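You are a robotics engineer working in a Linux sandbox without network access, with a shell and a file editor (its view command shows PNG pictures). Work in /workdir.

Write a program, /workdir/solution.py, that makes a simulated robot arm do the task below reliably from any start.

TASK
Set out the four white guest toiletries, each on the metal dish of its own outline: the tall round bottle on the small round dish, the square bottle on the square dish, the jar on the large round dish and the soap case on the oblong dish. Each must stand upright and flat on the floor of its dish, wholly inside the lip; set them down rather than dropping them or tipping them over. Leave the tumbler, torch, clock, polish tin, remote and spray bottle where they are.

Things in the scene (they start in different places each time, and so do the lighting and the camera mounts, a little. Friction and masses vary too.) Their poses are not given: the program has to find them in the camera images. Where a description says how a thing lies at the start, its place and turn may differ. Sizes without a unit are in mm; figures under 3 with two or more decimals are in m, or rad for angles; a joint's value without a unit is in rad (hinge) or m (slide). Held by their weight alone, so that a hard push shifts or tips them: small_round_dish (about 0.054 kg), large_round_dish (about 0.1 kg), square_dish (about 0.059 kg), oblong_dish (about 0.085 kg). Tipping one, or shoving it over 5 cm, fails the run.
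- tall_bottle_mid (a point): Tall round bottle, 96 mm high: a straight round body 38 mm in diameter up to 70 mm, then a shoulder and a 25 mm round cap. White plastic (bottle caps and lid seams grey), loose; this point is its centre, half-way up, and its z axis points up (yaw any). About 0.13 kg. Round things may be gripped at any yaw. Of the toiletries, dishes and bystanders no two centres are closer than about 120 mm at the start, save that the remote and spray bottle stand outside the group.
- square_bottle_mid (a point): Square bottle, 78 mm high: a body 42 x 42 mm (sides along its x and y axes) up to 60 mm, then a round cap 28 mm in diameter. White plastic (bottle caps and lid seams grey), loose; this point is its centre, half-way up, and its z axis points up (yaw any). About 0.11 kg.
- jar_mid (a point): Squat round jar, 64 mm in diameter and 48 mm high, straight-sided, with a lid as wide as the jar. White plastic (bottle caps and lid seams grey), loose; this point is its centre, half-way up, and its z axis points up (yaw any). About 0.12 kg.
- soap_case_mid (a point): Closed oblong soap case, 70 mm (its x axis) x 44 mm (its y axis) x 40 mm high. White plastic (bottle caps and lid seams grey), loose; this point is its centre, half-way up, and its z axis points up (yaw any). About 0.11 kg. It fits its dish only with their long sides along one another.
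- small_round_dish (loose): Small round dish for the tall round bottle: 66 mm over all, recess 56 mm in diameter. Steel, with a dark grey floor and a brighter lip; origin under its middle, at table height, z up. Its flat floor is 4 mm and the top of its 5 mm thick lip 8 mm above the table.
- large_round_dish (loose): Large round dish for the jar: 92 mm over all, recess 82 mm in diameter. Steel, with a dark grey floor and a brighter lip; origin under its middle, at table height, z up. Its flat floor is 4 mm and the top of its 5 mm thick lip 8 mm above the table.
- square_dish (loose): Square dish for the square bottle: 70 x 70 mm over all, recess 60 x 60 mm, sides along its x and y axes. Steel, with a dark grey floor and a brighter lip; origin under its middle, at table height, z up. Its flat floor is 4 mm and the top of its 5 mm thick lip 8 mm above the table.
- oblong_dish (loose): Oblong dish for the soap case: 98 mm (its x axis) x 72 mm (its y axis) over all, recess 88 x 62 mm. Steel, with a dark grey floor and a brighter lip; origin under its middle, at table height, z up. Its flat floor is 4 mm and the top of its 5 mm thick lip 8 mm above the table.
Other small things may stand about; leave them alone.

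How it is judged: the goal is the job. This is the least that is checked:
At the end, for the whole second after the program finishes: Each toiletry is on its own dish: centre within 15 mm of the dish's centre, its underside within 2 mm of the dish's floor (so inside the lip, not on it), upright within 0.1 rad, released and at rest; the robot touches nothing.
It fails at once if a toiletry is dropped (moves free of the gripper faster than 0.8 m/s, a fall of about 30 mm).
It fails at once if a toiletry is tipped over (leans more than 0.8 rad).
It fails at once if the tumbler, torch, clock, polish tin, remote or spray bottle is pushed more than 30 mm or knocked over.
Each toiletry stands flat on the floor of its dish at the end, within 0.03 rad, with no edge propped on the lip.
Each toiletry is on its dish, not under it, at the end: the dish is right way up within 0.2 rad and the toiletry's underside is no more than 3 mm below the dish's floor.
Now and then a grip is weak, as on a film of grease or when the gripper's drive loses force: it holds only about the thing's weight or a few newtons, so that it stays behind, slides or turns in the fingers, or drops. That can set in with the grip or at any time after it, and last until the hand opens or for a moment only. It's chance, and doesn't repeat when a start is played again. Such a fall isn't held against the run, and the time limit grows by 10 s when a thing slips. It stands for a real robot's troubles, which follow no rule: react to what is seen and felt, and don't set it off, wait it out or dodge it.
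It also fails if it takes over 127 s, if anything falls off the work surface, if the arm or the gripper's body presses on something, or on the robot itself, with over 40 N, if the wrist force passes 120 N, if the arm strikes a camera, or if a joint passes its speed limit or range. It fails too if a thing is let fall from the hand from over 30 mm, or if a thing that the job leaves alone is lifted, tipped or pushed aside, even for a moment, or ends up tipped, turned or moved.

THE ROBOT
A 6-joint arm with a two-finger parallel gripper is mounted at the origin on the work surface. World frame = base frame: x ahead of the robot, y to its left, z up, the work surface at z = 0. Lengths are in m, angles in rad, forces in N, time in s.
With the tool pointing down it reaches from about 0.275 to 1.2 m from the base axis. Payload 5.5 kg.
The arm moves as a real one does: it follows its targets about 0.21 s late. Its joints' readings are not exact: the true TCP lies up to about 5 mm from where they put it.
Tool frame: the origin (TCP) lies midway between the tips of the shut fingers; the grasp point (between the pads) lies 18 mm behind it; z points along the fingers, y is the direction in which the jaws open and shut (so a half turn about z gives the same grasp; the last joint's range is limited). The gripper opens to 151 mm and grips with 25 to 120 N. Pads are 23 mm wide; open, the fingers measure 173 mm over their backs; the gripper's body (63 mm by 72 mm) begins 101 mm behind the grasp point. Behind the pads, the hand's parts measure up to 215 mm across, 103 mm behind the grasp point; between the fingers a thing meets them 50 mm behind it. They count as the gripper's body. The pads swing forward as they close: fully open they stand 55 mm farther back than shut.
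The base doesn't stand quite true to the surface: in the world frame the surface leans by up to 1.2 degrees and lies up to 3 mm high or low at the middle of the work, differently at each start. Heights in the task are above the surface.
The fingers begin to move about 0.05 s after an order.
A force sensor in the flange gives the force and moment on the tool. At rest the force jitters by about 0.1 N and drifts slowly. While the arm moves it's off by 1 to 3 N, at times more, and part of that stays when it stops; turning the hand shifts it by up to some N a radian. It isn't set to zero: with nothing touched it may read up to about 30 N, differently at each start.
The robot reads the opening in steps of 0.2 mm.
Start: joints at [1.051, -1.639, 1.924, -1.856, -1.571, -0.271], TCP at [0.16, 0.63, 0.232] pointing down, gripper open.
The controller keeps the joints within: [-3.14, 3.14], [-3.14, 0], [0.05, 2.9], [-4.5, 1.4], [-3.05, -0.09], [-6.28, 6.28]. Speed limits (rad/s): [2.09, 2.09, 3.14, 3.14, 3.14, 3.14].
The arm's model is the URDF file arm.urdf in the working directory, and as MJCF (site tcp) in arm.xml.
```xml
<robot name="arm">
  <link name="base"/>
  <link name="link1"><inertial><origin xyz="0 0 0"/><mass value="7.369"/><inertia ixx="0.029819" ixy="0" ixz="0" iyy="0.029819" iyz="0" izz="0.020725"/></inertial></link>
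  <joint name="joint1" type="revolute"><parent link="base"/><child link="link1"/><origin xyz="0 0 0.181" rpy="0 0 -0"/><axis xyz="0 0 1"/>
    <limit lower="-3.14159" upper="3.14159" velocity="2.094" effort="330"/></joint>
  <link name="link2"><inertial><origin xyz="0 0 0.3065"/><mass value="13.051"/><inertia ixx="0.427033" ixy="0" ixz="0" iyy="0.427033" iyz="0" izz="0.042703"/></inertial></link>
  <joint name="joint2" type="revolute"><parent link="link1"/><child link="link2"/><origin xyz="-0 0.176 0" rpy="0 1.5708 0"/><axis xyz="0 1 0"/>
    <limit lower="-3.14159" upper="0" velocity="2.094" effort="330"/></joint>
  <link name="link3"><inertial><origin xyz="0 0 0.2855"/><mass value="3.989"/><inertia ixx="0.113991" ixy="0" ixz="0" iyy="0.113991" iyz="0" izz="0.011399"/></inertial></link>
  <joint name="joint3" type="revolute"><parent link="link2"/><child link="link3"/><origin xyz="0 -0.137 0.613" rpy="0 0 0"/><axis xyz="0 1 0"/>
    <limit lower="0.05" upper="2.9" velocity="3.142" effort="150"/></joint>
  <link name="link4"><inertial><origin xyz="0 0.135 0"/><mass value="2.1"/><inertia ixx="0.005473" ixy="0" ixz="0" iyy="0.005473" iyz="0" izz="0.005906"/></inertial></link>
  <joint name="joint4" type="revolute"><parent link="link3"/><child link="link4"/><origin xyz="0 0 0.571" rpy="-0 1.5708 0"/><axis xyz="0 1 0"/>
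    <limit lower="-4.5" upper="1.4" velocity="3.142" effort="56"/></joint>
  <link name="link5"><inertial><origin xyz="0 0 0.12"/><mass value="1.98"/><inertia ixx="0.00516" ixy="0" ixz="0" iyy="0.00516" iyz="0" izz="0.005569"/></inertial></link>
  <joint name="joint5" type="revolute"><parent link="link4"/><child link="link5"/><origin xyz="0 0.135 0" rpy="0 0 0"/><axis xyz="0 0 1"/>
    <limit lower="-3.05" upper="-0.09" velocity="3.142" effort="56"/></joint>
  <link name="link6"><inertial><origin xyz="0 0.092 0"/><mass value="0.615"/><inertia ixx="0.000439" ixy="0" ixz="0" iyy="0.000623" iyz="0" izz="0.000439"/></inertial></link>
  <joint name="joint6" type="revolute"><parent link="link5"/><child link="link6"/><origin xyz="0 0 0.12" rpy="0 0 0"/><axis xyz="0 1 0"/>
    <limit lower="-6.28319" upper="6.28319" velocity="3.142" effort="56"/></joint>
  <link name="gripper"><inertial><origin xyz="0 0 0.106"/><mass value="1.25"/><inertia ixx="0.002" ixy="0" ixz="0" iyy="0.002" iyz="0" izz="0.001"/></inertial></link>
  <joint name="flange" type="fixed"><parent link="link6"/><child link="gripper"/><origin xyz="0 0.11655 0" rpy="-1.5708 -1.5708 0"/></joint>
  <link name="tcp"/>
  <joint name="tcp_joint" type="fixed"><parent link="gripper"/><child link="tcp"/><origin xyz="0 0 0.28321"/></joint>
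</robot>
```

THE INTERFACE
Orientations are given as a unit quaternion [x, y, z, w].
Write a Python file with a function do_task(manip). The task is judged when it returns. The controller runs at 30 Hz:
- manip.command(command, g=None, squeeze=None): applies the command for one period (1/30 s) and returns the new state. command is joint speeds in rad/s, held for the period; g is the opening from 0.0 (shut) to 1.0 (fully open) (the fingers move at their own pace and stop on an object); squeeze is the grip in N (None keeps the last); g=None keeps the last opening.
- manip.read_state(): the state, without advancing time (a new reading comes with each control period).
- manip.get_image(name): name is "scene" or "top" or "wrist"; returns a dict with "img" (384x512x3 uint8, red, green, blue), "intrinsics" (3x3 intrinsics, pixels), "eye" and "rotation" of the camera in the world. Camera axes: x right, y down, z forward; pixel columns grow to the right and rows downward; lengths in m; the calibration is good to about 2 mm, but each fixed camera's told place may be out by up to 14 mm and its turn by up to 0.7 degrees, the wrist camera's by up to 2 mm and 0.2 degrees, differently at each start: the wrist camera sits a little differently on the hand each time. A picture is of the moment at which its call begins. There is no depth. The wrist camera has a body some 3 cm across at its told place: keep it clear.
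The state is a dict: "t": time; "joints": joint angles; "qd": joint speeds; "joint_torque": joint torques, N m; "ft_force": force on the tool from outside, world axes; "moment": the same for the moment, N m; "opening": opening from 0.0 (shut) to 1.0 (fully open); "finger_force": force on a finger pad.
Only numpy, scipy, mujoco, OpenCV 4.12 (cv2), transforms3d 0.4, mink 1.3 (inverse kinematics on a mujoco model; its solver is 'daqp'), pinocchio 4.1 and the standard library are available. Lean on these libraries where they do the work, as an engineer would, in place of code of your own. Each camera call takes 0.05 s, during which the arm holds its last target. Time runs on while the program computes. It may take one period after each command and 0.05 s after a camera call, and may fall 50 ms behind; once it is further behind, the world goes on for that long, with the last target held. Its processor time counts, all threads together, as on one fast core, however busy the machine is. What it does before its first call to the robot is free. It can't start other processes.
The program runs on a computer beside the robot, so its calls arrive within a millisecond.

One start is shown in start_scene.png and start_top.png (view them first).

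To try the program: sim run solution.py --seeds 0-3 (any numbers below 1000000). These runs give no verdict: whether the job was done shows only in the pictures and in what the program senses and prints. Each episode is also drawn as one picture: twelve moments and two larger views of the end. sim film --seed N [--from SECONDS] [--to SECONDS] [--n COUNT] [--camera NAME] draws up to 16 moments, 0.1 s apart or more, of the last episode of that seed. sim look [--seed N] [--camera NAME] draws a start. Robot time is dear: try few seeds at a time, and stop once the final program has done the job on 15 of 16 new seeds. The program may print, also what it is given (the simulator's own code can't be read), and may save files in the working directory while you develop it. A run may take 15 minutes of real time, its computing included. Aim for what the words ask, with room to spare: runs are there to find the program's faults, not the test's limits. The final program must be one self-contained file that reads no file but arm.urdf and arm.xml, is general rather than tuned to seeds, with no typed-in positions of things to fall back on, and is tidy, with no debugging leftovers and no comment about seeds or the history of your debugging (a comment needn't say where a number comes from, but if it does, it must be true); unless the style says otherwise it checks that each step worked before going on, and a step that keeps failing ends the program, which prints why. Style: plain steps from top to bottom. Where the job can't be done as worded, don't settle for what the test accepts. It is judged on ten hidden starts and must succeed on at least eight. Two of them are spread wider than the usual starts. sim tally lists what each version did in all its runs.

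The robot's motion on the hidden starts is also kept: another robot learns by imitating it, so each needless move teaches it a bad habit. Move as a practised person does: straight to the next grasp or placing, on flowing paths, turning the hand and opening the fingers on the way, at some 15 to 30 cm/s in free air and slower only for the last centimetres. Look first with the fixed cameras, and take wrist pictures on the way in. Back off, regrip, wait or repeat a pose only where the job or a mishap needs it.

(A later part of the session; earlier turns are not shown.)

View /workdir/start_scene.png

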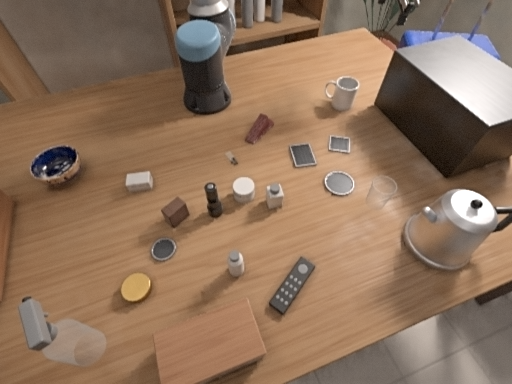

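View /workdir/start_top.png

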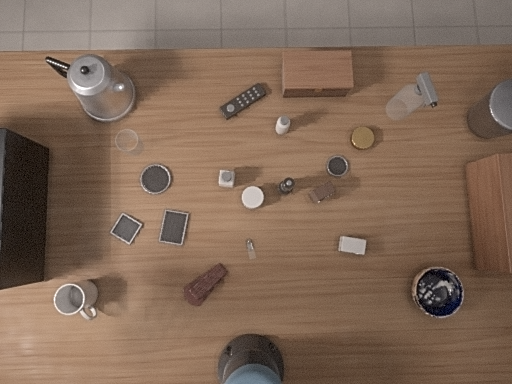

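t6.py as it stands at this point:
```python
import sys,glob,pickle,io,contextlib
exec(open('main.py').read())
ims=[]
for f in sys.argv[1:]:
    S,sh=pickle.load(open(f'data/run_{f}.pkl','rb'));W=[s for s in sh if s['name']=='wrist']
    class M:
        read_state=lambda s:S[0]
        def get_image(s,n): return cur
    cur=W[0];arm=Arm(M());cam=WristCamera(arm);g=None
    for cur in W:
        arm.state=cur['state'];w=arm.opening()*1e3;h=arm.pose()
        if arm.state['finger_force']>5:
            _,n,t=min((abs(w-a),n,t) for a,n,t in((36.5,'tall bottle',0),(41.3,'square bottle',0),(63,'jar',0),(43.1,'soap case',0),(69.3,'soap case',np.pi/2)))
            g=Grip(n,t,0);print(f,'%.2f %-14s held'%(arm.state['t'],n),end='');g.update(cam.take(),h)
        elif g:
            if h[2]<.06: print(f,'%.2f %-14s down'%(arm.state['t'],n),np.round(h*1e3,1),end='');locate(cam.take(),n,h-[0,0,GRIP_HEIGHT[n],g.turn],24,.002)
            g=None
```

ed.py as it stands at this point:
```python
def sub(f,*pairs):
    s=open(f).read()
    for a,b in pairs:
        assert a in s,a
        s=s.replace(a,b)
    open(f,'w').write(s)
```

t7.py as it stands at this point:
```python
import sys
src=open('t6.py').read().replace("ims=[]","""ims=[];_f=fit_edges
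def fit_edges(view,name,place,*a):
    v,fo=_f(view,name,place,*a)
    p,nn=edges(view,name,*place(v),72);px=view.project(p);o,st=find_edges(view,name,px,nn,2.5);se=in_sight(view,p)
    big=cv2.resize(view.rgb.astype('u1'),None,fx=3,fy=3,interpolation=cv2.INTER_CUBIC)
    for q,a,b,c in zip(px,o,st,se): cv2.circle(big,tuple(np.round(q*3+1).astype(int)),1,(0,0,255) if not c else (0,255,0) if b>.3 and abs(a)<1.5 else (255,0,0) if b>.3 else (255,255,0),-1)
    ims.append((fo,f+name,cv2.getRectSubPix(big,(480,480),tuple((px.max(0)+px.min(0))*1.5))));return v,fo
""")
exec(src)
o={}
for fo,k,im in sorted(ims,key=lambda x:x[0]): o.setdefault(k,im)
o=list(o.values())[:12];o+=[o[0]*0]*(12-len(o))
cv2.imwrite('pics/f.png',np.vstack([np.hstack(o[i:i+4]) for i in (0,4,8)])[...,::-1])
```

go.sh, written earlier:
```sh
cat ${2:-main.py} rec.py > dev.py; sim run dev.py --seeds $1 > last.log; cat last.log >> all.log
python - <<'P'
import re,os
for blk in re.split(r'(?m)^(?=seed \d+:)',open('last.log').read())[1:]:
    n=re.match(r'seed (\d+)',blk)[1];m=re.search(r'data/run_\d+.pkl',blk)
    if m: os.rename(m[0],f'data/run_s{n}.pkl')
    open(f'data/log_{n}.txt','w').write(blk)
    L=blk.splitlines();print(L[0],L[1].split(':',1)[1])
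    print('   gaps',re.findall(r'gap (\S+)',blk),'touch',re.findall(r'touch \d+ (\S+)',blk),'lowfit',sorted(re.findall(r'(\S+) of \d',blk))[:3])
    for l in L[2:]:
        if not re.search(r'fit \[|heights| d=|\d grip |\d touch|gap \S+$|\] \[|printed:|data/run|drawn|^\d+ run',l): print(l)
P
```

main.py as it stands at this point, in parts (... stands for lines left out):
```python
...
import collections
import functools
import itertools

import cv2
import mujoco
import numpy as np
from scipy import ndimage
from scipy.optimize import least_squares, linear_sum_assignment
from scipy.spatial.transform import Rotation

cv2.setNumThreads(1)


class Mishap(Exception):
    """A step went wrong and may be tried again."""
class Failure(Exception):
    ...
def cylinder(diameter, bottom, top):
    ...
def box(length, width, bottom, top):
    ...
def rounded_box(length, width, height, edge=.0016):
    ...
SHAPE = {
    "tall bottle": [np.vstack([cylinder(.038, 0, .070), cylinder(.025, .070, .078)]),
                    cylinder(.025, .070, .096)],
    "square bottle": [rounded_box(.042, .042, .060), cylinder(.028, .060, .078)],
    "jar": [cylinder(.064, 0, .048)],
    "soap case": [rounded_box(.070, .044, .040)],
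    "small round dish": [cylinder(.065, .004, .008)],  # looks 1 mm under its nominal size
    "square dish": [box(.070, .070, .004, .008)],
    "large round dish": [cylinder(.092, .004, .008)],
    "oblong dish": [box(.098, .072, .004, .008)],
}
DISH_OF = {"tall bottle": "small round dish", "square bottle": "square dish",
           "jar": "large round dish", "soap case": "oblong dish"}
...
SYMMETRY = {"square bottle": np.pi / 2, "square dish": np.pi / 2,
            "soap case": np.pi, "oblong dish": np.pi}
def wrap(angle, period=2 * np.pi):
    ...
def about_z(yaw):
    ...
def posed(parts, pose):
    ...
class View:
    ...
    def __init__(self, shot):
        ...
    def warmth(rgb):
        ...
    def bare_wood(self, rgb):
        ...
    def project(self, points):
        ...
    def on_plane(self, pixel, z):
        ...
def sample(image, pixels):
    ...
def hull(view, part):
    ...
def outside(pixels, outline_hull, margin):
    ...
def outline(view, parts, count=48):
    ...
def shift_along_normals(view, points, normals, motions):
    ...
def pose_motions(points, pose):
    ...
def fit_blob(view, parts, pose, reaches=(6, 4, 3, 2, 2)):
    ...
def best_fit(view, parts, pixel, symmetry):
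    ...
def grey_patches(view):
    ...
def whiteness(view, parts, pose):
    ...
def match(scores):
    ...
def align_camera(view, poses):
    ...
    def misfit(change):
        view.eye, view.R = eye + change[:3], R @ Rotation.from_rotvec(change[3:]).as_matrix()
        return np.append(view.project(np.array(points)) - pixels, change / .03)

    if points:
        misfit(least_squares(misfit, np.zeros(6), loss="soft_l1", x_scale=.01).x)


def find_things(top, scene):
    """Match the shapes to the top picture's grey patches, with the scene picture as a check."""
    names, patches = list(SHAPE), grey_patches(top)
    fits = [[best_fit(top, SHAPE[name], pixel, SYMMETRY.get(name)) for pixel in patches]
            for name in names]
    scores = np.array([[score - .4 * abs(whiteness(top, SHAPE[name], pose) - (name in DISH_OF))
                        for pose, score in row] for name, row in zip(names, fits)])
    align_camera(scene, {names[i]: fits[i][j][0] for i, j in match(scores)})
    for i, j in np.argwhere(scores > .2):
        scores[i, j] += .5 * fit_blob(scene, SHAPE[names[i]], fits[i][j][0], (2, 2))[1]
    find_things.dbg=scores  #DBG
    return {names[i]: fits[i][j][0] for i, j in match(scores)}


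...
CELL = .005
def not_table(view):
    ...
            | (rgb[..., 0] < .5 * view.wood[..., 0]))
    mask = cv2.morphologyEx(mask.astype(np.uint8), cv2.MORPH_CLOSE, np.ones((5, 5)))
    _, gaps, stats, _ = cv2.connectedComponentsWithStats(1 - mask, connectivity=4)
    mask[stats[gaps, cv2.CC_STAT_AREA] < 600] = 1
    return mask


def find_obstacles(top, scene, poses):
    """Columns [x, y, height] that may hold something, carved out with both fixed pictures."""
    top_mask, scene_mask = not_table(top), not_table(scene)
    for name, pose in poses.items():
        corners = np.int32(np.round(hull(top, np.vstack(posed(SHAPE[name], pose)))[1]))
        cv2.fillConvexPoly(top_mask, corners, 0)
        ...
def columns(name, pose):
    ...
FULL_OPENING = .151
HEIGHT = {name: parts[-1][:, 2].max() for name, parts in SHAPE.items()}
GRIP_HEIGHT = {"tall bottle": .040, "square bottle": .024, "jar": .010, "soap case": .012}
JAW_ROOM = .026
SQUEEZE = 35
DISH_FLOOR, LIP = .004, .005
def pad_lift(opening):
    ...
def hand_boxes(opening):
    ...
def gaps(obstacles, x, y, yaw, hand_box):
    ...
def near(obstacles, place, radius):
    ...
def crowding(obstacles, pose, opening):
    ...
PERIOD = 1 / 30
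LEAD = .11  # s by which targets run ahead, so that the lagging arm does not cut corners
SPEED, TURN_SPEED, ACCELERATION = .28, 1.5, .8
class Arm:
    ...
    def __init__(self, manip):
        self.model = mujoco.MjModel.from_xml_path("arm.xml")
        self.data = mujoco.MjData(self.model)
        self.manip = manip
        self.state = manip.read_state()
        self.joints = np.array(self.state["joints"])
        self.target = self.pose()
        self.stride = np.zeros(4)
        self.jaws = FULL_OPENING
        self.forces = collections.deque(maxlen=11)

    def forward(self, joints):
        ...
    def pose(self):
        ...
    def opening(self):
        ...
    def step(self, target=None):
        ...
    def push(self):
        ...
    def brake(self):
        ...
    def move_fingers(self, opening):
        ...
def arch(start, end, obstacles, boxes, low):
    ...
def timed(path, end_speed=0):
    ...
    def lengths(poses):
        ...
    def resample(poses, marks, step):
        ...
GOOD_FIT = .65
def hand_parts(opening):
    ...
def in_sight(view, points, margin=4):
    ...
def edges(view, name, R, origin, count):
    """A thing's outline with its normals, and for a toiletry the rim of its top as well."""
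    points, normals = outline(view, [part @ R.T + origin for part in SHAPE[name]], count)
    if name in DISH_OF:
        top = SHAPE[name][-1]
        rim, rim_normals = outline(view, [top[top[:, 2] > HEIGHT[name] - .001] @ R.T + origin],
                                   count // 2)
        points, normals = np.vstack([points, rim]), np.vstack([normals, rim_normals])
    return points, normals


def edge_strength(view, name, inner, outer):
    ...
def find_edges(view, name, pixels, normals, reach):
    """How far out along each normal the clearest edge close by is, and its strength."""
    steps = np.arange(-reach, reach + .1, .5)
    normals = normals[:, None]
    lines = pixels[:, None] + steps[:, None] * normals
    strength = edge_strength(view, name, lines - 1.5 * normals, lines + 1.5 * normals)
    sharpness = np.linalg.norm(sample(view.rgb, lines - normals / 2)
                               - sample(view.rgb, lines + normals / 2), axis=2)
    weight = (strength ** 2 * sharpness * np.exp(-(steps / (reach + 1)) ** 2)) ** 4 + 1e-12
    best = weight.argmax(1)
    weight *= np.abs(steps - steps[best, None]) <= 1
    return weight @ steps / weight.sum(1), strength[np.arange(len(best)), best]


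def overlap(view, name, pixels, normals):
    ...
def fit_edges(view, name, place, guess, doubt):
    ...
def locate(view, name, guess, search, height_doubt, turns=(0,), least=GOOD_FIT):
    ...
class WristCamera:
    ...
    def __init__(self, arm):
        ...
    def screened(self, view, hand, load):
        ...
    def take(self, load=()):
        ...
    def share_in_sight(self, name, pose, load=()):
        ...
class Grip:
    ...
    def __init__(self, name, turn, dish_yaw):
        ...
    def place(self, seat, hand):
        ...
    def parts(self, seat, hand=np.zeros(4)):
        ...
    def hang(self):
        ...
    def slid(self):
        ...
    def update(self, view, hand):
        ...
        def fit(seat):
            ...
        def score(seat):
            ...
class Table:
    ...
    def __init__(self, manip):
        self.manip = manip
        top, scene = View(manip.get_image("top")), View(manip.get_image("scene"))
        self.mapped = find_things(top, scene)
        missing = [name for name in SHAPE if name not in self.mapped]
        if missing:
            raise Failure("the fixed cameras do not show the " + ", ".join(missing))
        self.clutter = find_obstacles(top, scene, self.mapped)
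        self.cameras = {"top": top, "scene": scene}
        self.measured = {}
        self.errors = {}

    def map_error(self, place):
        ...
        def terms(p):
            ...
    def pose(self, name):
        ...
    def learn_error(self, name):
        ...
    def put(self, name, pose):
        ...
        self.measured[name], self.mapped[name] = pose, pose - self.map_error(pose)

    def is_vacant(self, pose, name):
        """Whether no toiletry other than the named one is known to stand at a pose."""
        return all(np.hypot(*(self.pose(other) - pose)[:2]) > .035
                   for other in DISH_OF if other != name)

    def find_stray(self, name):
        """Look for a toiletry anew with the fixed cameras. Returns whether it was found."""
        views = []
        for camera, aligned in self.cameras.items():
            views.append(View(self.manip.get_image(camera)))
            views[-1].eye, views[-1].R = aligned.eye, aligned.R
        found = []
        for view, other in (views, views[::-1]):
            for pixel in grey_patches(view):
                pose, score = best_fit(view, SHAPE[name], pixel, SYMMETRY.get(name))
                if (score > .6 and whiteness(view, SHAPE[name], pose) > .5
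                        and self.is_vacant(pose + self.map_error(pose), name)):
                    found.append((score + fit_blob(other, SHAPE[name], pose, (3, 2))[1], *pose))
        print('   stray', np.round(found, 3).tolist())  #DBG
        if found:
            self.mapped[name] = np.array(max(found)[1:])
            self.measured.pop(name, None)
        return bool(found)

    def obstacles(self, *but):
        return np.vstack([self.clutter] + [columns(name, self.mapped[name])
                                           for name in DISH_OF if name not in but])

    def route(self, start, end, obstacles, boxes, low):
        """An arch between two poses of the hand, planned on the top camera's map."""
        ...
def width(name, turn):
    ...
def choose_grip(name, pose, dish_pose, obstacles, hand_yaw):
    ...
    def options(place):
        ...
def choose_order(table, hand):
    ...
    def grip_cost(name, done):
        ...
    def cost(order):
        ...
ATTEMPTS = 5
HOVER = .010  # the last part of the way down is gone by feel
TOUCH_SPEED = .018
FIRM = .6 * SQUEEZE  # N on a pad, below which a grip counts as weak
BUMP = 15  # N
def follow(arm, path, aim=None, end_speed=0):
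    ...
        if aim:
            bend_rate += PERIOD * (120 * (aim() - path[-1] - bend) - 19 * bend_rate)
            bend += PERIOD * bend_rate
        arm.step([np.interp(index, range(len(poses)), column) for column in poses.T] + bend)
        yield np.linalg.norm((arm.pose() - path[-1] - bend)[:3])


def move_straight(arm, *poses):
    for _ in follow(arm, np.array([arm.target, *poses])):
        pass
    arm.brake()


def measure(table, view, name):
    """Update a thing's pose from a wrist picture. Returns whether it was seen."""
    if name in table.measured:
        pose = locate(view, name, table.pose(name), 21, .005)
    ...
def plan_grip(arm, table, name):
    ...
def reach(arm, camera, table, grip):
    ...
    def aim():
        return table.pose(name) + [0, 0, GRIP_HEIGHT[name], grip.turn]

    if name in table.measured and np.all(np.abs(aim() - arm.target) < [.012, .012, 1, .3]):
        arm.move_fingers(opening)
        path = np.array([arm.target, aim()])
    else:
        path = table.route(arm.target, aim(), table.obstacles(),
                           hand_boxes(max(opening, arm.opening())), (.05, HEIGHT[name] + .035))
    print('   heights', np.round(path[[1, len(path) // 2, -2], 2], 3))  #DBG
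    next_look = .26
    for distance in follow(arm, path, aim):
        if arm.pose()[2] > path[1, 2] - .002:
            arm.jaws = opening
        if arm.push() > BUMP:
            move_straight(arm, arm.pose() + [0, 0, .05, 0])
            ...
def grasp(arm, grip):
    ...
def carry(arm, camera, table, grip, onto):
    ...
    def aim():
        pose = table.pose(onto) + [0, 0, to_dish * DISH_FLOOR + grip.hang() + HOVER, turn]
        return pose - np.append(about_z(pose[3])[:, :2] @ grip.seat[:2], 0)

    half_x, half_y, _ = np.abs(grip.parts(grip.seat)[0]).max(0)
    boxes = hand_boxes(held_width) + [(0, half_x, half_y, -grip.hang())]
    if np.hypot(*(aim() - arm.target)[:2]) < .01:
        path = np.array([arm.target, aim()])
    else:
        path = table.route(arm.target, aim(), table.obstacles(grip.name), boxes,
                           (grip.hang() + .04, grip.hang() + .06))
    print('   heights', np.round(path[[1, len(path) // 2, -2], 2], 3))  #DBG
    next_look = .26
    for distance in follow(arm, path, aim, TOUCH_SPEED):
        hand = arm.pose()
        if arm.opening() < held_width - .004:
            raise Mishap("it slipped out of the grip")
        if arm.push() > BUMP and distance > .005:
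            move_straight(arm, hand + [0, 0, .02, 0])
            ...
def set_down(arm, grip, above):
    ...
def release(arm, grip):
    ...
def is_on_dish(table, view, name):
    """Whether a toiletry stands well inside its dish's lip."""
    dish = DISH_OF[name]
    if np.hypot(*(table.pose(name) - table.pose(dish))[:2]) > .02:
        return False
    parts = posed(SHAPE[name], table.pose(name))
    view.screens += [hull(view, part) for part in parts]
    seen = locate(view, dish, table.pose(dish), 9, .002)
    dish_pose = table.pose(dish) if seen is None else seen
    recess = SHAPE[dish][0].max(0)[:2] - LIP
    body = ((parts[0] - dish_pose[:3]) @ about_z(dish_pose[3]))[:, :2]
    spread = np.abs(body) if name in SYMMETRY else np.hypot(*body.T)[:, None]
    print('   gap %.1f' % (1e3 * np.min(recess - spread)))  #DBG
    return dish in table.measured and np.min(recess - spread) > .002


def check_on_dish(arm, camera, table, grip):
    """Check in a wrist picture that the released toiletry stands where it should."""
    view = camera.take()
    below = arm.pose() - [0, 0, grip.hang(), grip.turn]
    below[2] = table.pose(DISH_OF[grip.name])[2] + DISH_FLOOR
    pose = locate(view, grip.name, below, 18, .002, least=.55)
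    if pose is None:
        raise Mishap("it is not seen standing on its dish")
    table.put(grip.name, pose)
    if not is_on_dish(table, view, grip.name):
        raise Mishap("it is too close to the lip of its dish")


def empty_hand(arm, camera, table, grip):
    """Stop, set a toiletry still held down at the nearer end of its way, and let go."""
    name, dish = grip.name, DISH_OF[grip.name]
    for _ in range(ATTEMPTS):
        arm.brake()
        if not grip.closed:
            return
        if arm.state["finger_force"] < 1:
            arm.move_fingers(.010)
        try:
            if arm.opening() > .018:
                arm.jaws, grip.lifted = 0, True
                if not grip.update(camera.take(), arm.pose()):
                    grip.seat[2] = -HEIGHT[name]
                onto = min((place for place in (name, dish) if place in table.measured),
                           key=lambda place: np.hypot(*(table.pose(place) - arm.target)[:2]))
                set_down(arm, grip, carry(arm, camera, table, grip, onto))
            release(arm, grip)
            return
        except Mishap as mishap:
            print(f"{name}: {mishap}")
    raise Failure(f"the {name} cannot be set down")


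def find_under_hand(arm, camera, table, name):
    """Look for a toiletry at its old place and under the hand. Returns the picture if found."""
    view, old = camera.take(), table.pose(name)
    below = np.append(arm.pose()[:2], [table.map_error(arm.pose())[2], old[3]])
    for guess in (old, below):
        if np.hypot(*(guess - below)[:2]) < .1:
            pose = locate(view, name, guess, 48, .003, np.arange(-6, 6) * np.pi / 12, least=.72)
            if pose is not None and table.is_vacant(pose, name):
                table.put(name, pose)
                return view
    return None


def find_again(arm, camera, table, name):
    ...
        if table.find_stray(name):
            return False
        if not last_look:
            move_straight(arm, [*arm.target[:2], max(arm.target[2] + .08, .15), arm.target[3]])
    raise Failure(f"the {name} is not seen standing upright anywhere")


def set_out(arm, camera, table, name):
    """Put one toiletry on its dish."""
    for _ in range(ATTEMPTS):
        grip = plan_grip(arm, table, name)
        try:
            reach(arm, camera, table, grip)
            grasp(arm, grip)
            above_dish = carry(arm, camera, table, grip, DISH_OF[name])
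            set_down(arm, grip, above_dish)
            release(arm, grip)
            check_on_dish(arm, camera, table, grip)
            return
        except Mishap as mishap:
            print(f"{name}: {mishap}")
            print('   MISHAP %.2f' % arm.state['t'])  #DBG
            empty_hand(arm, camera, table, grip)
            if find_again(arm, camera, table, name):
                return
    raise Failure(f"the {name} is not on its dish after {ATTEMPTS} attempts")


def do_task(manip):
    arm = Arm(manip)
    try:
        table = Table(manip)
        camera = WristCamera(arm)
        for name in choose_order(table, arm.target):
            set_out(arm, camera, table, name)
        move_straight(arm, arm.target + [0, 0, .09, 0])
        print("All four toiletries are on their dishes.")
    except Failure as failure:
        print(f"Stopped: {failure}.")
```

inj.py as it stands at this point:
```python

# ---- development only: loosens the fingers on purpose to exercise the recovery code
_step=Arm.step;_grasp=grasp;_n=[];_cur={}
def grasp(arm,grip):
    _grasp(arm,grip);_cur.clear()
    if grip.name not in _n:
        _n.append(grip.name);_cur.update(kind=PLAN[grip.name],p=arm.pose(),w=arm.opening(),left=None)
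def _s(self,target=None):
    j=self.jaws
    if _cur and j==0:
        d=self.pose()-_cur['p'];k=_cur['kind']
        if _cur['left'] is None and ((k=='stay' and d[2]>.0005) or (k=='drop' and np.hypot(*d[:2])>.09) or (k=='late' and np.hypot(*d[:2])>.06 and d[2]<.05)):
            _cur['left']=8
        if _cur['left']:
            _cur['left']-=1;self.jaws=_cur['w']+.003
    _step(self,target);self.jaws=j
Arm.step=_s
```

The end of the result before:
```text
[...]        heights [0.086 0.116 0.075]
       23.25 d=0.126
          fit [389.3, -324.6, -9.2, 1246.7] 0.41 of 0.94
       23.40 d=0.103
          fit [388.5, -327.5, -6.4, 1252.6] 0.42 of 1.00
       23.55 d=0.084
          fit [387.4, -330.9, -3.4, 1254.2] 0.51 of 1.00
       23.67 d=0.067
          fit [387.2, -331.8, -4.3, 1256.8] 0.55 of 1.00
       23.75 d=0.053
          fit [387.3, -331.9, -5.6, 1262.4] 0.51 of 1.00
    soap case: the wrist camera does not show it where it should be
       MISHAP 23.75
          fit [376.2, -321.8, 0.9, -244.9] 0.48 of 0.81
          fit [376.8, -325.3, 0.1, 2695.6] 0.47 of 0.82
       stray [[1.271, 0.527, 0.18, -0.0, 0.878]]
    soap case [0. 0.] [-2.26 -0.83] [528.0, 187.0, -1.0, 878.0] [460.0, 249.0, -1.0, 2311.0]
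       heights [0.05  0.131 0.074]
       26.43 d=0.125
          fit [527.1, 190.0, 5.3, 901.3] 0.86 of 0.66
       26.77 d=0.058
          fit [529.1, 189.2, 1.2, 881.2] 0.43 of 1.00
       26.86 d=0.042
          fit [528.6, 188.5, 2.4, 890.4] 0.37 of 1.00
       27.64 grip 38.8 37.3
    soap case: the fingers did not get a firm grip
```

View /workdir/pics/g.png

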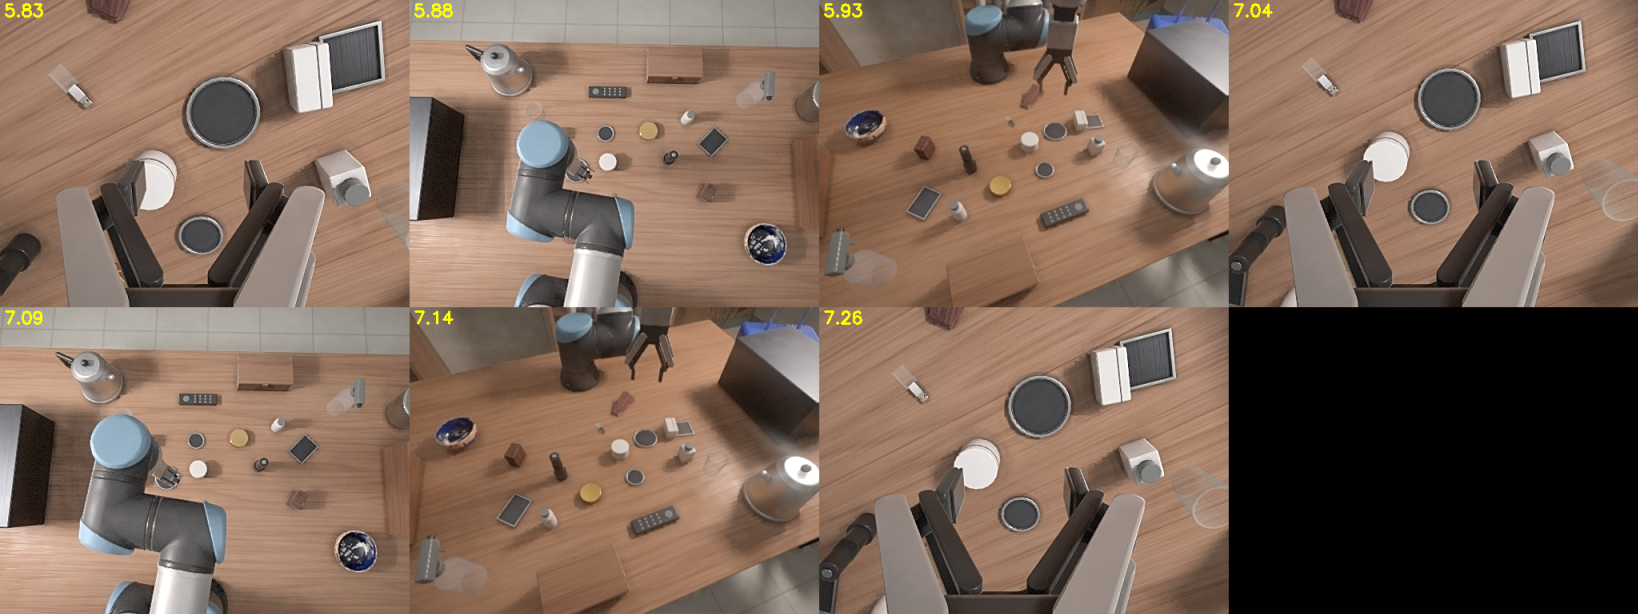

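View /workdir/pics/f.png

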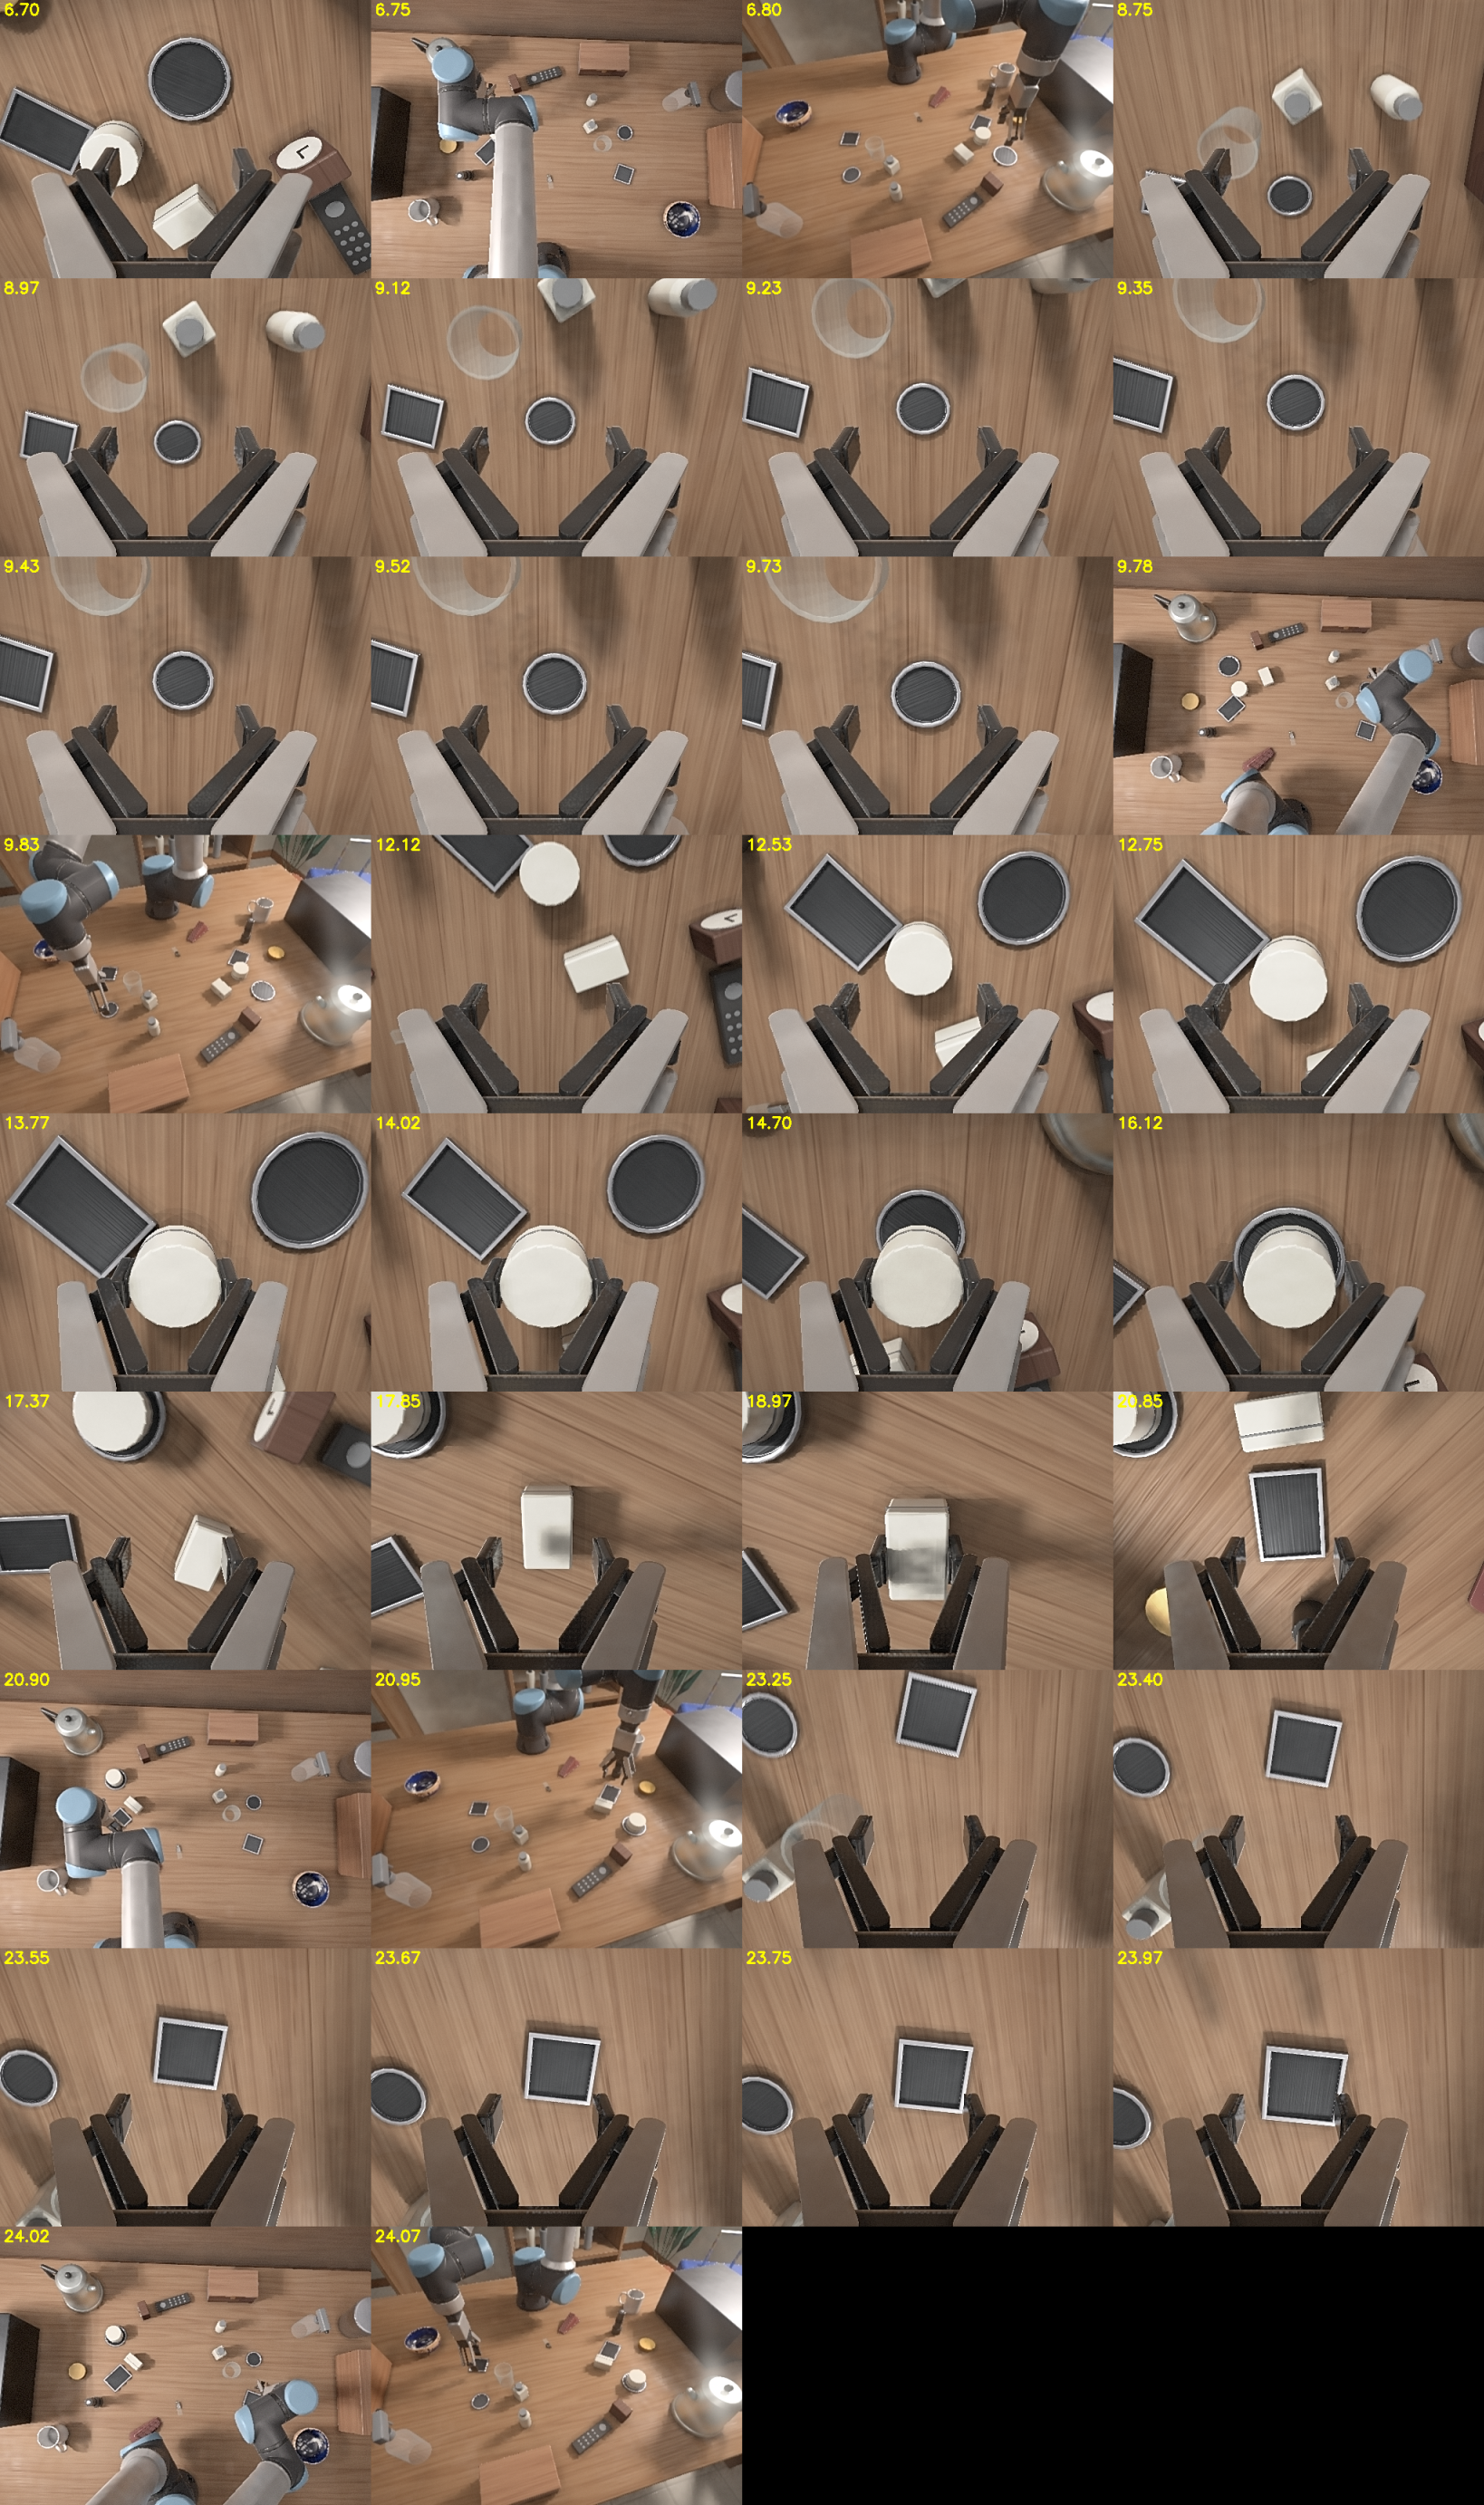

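```bash
cd /workdir; python t6.py s4 s5 s6 s9 40234 73101 > before.txt; python - <<'E'
from ed import sub
s=open('main.py').read()
a=s.index('    def find_stray');b=s.index('    def obstacles(self')
s=s[:a]+s[b:]
a=s.index('def find_under_hand');b=s.index('def set_out')
s=s[:a]+'''def search(table, view, name, place):
    """Look for a standing toiletry round a place in a wrist picture. Returns its pose or None."""
    for dx, dy in itertools.product((0, -.055, .055), repeat=2):
        guess = np.array([place[0] + dx, place[1] + dy, table.map_error(place)[2], place[3]])
        pose = locate(view, name, guess, 39, .003, np.arange(8) * np.pi / 8, least=.72)
        if pose is not None and table.is_vacant(pose, name):
            return pose
    return None


def find_again(arm, camera, table, name, place):
    """Find a toiletry near where it was last, from here or else from higher up over the place.

    Returns whether it has ended up on its dish."""
    for stand_off in (None, .02, .07):
        if stand_off:
            over = np.array([*place[:2], .19, arm.target[3]])
            over[:3] -= stand_off * about_z(over[3])[:, 0]
            move(arm, table.route(arm.target, over, table.obstacles(name),
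                                  hand_boxes(arm.opening()), (HEIGHT[name] + .01, 0)))
        view = camera.take()
        pose = search(table, view, name, place)
        if pose is not None:
            table.put(name, pose)
            return is_on_dish(table, view, name)
    raise Failure(f"the {name} is not seen standing upright where it was last")


'''+s[b:]
open('main.py','w').write(s)
sub('main.py',('''        self.manip = manip
        top, scene''','        top, scene'),('''        self.cameras = {"top": top, "scene": scene}
''',''),
('''def move_straight(arm, *poses):
    for _ in follow(arm, np.array([arm.target, *poses])):
        pass
    arm.brake()
''','''def move(arm, path):
    for _ in follow(arm, path):
        pass
    arm.brake()


def rise(arm, height):
    move(arm, np.array([arm.pose(), arm.pose() + [0, 0, height, 0]]))
'''),('move_straight(arm, arm.pose() + [0, 0, .05, 0])','rise(arm, .05)'),('move_straight(arm, hand + [0, 0, .02, 0])','rise(arm, .02)'),('move_straight(arm, arm.target + [0, 0, .09, 0])','rise(arm, .09)'),
('''and let go."""
    name, dish = grip.name, DISH_OF[grip.name]
    for _ in range(ATTEMPTS):
        arm.brake()
        if not grip.closed:
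            return
        if arm.state["finger_force"] < 1:
            arm.move_fingers(.010)
        try:
            if arm.opening() > .018:
                arm.jaws, grip.lifted = 0, True
''','''and let go.

    Returns where the toiletry was last."""
    name, dish = grip.name, DISH_OF[grip.name]
    for _ in range(ATTEMPTS):
        last = arm.pose()
        arm.brake()
        if not grip.closed:
            return table.pose(name)
        try:
            if arm.opening() > .018 and arm.state["finger_force"] > 0:
                grip.lifted = True
'''),
('''grip, onto))
            release(arm, grip)
            return
''','''grip, onto))
                last = arm.pose()
            release(arm, grip)
            return last - [0, 0, 0, grip.turn]
'''),
('''            empty_hand(arm, camera, table, grip)
            if find_again(arm, camera, table, name):''','''            last_place = empty_hand(arm, camera, table, grip)
            if find_again(arm, camera, table, name, last_place):'''),
('''    if pose is None:
        raise Mishap("it is not seen standing on its dish")
    table.put(grip.name, pose)
''','''    table.put(grip.name, below if pose is None else pose)
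    if pose is None:
        raise Mishap("it is not seen standing on its dish")
'''),
('if arm.opening() < held_width - .004:','if arm.opening() < held_width - .003:'),
('''    strength = edge_strength(view, name, lines - 1.5 * normals, lines + 1.5 * normals)
''','''    # Asking for the step to last keeps seams and wood grain from passing as edges.
    strength = np.minimum(*(edge_strength(view, name, lines - 1.5 * normals, lines + out * normals)
                            for out in (1.5, 3.5)))
'''),
('''    seen = locate(view, dish, table.pose(dish), 9, .002)
    dish_pose = table.pose(dish) if seen is None else seen
''','''    seen = locate(view, dish, table.pose(dish), 12, .002)
    if seen is not None:
        table.measured[dish] = seen
    dish_pose = table.pose(dish)
'''))
sub('inj.py',("_cur['left']=8","_cur['left']=8 if k=='stay' else 4"),("+.003","+.012"))
E
python t6.py s4 s5 s6 s9 40234 73101 > after.txt; for f in before after; do for n in soap jar tall square; do echo $f $n $(grep $n $f.txt | awk '{print $(NF-2)}' | sort -n | head -8 | xargs); done; done; grep soap after.txt | cut -c1-120 | head -30
(cat main.py inj.py; echo "PLAN={'tall bottle':'stay','square bottle':'late','jar':'drop','soap case':'stay'}") > m2.py; bash go.sh 7-8 m2.py
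```

```text
before soap 0.65 0.71 0.71 0.71 0.72 0.73 0.75 0.75
before jar 0.79 0.89 0.89 0.90 0.90 0.90 0.92 0.92
before tall 0.82 0.82 0.86 0.86 0.87 0.87 0.89 0.89
before square 0.85 0.90 0.91 0.91 0.91 0.92 0.92 0.93
after soap 0.70 0.71 0.72 0.74 0.74 0.74 0.74 0.75
after jar 0.80 0.88 0.89 0.90 0.90 0.91 0.92 0.92
after tall 0.79 0.83 0.85 0.86 0.86 0.87 0.87 0.88
after square 0.82 0.83 0.87 0.88 0.89 0.89 0.90 0.90
s4 4.33 soap case      held      fit [-0.4, -0.5, -10.3, 71.3] 0.97 of 0.60
s4 7.02 soap case      held      fit [-0.9, -0.3, -13.2, 5.4] 0.92 of 0.58
s4 7.60 soap case      held      fit [-0.3, -0.2, -12.5, 1.9] 0.95 of 0.58
s4 7.88 soap case      held      fit [-0.6, -0.2, -12.5, 7.9] 0.97 of 0.58
s4 9.17 soap case      down [  314.4  -347.8    21.3 -1155.7]      fit [314.1, -347.4, 9.3, -2731.9] 0.90 of 1.00
s5 17.66 soap case      held      fit [-0.1, -1.2, -11.5, 9.6] 0.90 of 0.55
s5 20.24 soap case      held      fit [-0.9, -1.3, -12.6, 55.6] 0.83 of 0.55
s5 20.69 soap case      held      fit [-0.8, -1.3, -12.6, 49.5] 0.95 of 0.55
s5 20.94 soap case      held      fit [-0.7, -1.1, -12.4, 47.8] 0.97 of 0.54
s5 22.09 soap case      down [ 607.4  295.6   20.  1640.3]      fit [609.0, 295.8, 7.9, 1631.9] 0.77 of 0.95
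s6 23.19 soap case      held      fit [-1.0, -0.3, -13.3, 5.0] 0.84 of 0.58
s6 25.51 soap case      held      fit [-0.8, 0.3, -11.4, 39.0] 0.79 of 0.58
s6 25.99 soap case      held      fit [-0.5, -0.3, -10.2, 64.9] 0.86 of 0.58
s6 26.21 soap case      held      fit [-0.5, 0.3, -10.1, 65.1] 0.89 of 0.58
s6 27.52 soap case      down [ 297.3  303.2   23.6 1021.6]      fit [298.3, 302.6, 11.3, -547.7] 0.78 of 1.00
s9 16.09 soap case      held      fit [-0.3, -1.2, -11.2, 20.2] 0.72 of 0.54
s9 19.14 soap case      held      fit [-0.4, -0.7, -12.5, -10.5] 0.70 of 0.53
s9 19.56 soap case      held      fit [-0.2, -0.4, -11.2, -8.2] 0.77 of 0.52
s9 19.77 soap case      held      fit [-0.2, -0.8, -12.2, -13.9] 0.77 of 0.53
s9 21.09 soap case      down [487.6 439.6  11.9 313.6]      fit [488.5, 438.8, 0.9, 314.1] 0.75 of 0.95
40234 9.62 soap case      held      fit [-0.5, -0.8, -10.9, 4.5] 0.71 of 0.52
40234 12.40 soap case      held      fit [-0.3, -0.6, -10.9, -17.6] 0.74 of 0.53
40234 12.62 soap case      held      fit [-0.4, -0.6, -11.2, -6.2] 0.74 of 0.53
40234 14.37 soap case      down [ 366.7 -415.     6.4 1139.7]      fit [367.8, -416.7, -3.3, 1141.7] 0.74 of 0.92
73101 3.91 soap case      held      fit [0.6, -0.4, -9.3, 41.8] 0.98 of 0.58
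73101 5.26 soap case      held      fit [0.6, -0.4, -9.3, 37.7] 0.97 of 0.58
73101 5.84 soap case      held      fit [0.2, -0.2, -10.5, 37.9] 0.92 of 0.59
73101 6.12 soap case      held      fit [0.2, -0.3, -10.6, 37.3] 0.95 of 0.59
73101 7.61 soap case      down [ 419.  -168.    10.   338.6]      fit [419.0, -167.9, -1.2, -1247.2] 0.74 of 1.00
seed 7: ran (35.6 s, 0.37 s of it while the program computed)  {'wrist_N': 40.81, 'joint_speed': 0.49}
   gaps ['8.3', '7.7', '7.8', '1.8', '1.3', '8.6'] touch ['1.6', '0.6', '1.7', '13.5', '-0.2'] lowfit ['0.11', '0.12', '0.17']
    soap case: the grip went weak as the hand rose
       MISHAP 3.73
    tall bottle: the grip went weak as the hand rose
       MISHAP 12.83
    jar: it slipped out of the grip
       MISHAP 20.97
    square bottle: it is too close to the lip of its dish
       MISHAP 30.57
    All four toiletries are on their dishes.
       WEAK 20.82 [0, 0, 0]
seed 8: ran (33.98 s, 0.28 s of it while the program computed)  {'wrist_N': 50.25, 'joint_speed': 0.43}
   gaps ['7.5', '7.6', '7.4', '7.7'] touch ['-0.8', '2.4', '0.9', '14.4'] lowfit ['0.33', '0.40', '0.73']
    jar: it slipped out of the grip
       MISHAP 5.70
    soap case: the grip went weak as the hand rose
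       MISHAP 13.32
    tall bottle: the grip went weak as the hand rose
       MISHAP 21.52
    All four toiletries are on their dishes.
       WEAK 5.57 [0, 0, 0]
```

```bash
cd /workdir; sed -i 's/^o={}/o={};ims=[i for i in ims if "soap" in i[1]]/; s/\[:12\]/[:8]/; s/(12-len/(8-len/; s/(0,4,8)/(0,4)/' t7.py; python t7.py s4 s5 s6 s7 s8 s9 40234 73101 >/dev/null
```

View /workdir/pics/f.png

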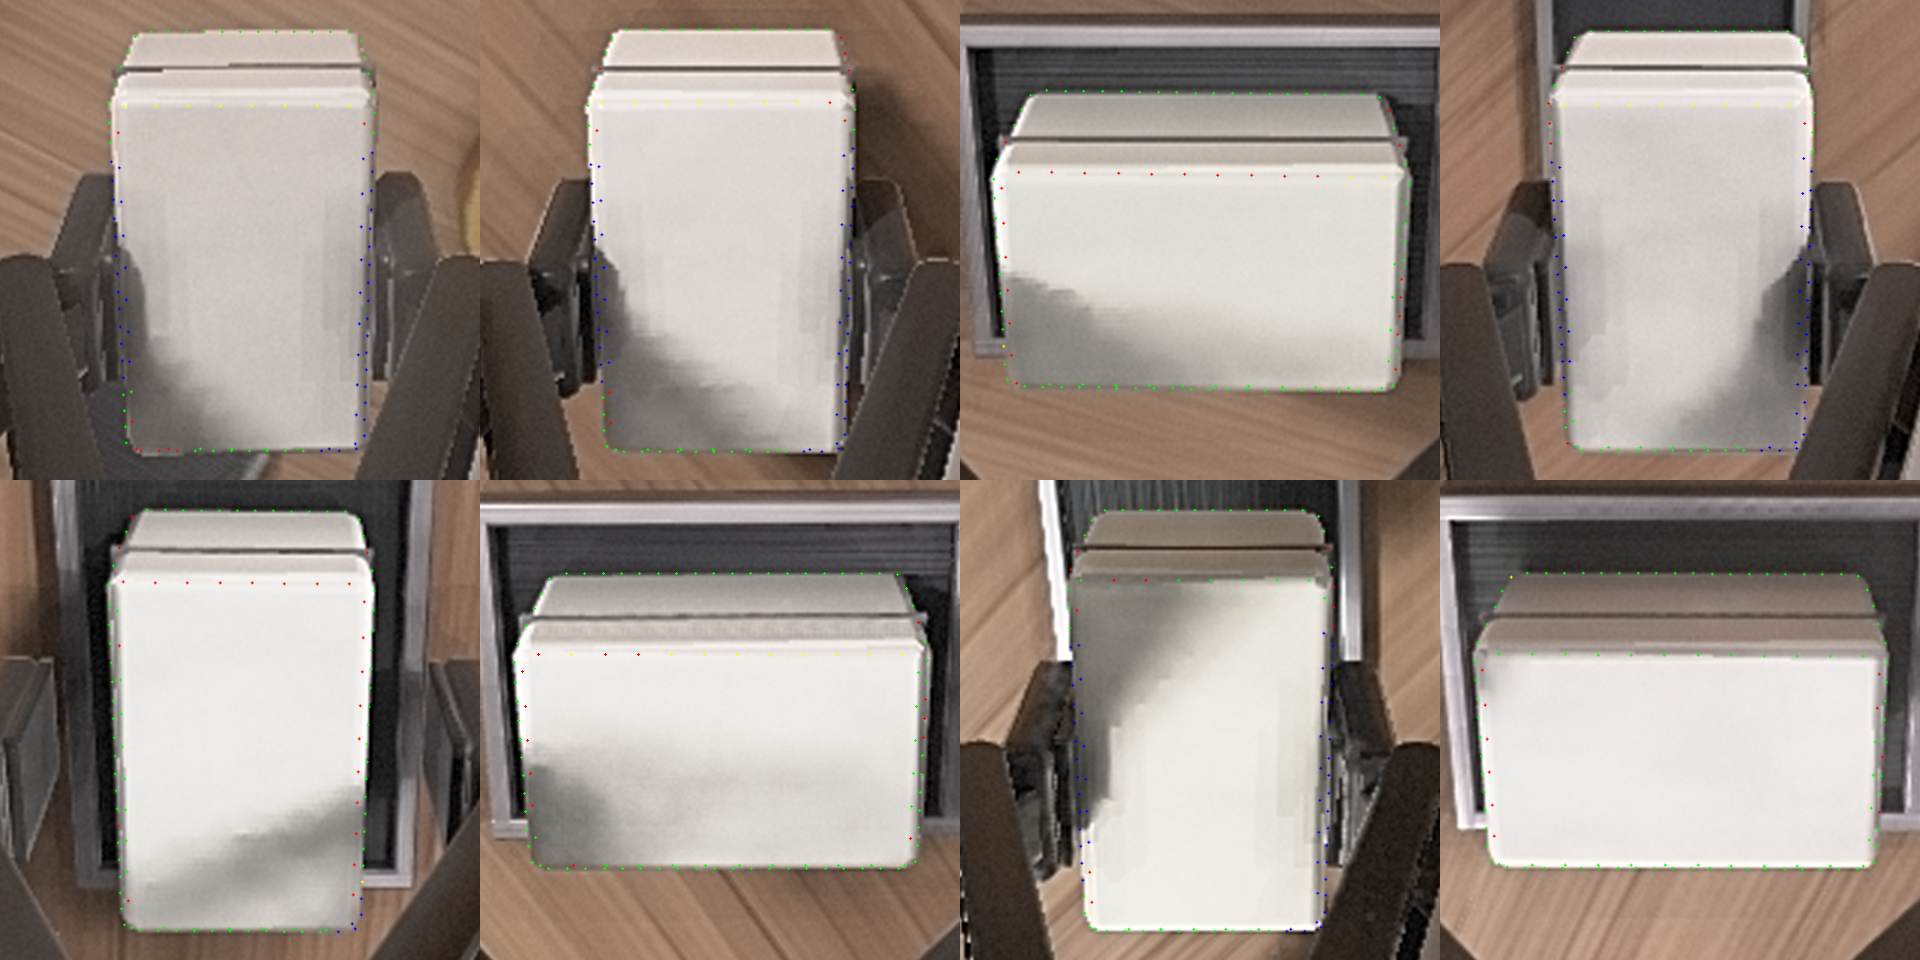

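```bash
cd /workdir; python - <<'E'
from ed import sub
sub('main.py',('''        points, normals = np.vstack([points, rim]), np.vstack([normals, rim_normals])
''','''        apart = cdist(view.project(rim), view.project(points)).min(1) > 5
        points, normals = np.vstack([points, rim[apart]]), np.vstack([normals, rim_normals[apart]])
'''),('from scipy.spatial.transform','from scipy.spatial.distance import cdist\nfrom scipy.spatial.transform'),
('''        try:
            if arm.opening() > .018 and arm.state["finger_force"] > 0:''','''        by_the_cap = arm.opening() > .018 and arm.state["finger_force"] > 0
        try:
            if arm.opening() > grip.width - .003 or by_the_cap:'''))
E
python t6.py s4 s5 s6 s9 40234 73101 > after.txt; for n in soap jar tall square; do echo $n $(grep $n after.txt | awk '{print $(NF-2)}' | sort -n | head -8 | xargs); done; bash go.sh 10-17
```

```text
soap 0.71 0.72 0.72 0.73 0.76 0.77 0.79 0.79
jar 0.75 0.87 0.88 0.88 0.88 0.90 0.90 0.90
tall 0.77 0.81 0.82 0.83 0.83 0.84 0.86 0.87
square 0.82 0.84 0.86 0.86 0.88 0.89 0.90 0.90
seed 10: ran (28.29 s, 0.41 s of it while the program computed)  {'wrist_N': 24.11, 'joint_speed': 0.39}
   gaps ['8.0', '8.0', '7.7', '7.5'] touch ['1.7', '1.0', '2.7', '2.9'] lowfit ['0.78', '0.78', '0.79']
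    All four toiletries are on their dishes.
seed 11: ran (29.79 s, 0.56 s of it while the program computed)  {'wrist_N': 26.04, 'joint_speed': 0.29}
   gaps ['7.2', '6.8', '6.8', '8.0'] touch ['-0.0', '0.7', '-0.1', '0.2'] lowfit ['0.74', '0.76', '0.78']
    All four toiletries are on their dishes.
seed 12: ran (30.21 s, 0.41 s of it while the program computed)  {'wrist_N': 22.24, 'joint_speed': 0.48}
   gaps ['8.7', '8.4', '8.7', '7.1'] touch ['2.7', '1.5', '-1.0', '-5.2'] lowfit ['0.82', '0.87', '0.87']
    All four toiletries are on their dishes.
seed 13: ran (29.85 s, 0.45 s of it while the program computed)  {'wrist_N': 22.87, 'joint_speed': 0.38}
   gaps ['7.7', '7.9', '8.1', '8.5'] touch ['2.2', '1.6', '-1.2', '1.4'] lowfit ['0.79', '0.80', '0.83']
    All four toiletries are on their dishes.
seed 14: ran (34.46 s, 0.38 s of it while the program computed)  {'wrist_N': 22.72, 'joint_speed': 0.36}
   gaps ['7.2', '8.4', '8.0', '8.4'] touch ['-37.9', '0.9', '2.9', '0.2', '1.5'] lowfit ['0.23', '0.79', '0.79']
    tall bottle: the grip went weak as the hand rose
       MISHAP 3.51
    tall bottle: it slipped out of the grip
    All four toiletries are on their dishes.
       WEAK 3.04 [0, 0, 35, 33, 5, 3, 5, 7, 5, 5, 5, 4, 5, 4, 5, 5, 5, 5, 5, 5, 5, 4, 4, 5, 5, 5, 5, 5, 5, 5]
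seed 15: ran (31.0 s, 0.42 s of it while the program computed)  {'wrist_N': 25.93, 'joint_speed': 0.32}
   gaps ['8.2', '8.1', '7.7', '7.6'] touch ['-0.1', '2.5', '-0.2', '-4.0'] lowfit ['0.65', '0.67', '0.70']
    All four toiletries are on their dishes.
seed 16: ran (28.02 s, 0.41 s of it while the program computed)  {'wrist_N': 47.8, 'joint_speed': 0.45}
   gaps ['7.8', '7.2', '8.8', '8.5'] touch ['0.7', '-1.0', '-0.9', '2.6'] lowfit ['0.86', '0.89', '0.90']
    soap case: the grip went weak as the hand rose
       MISHAP 20.73
    soap case: it slipped out of the grip
    All four toiletries are on their dishes.
       WEAK 20.26 [0, 0, 37, 37, 10, 7, 0]
seed 17: ran (32.97 s, 0.36 s of it while the program computed)  {'wrist_N': 32.2, 'joint_speed': 0.36}
   gaps ['7.9', '7.4', '8.1', '7.4'] touch ['0.5', '3.7', '1.4', '3.0', '1.7'] lowfit ['0.81', '0.85', '0.87']
    tall bottle: the grip went weak as the hand rose
       MISHAP 24.57
    All four toiletries are on their dishes.
       WEAK 24.11 [0, 0, 36, 36, 41, 41, 41, 41, 41, 41, 41, 41, 41, 44]
```

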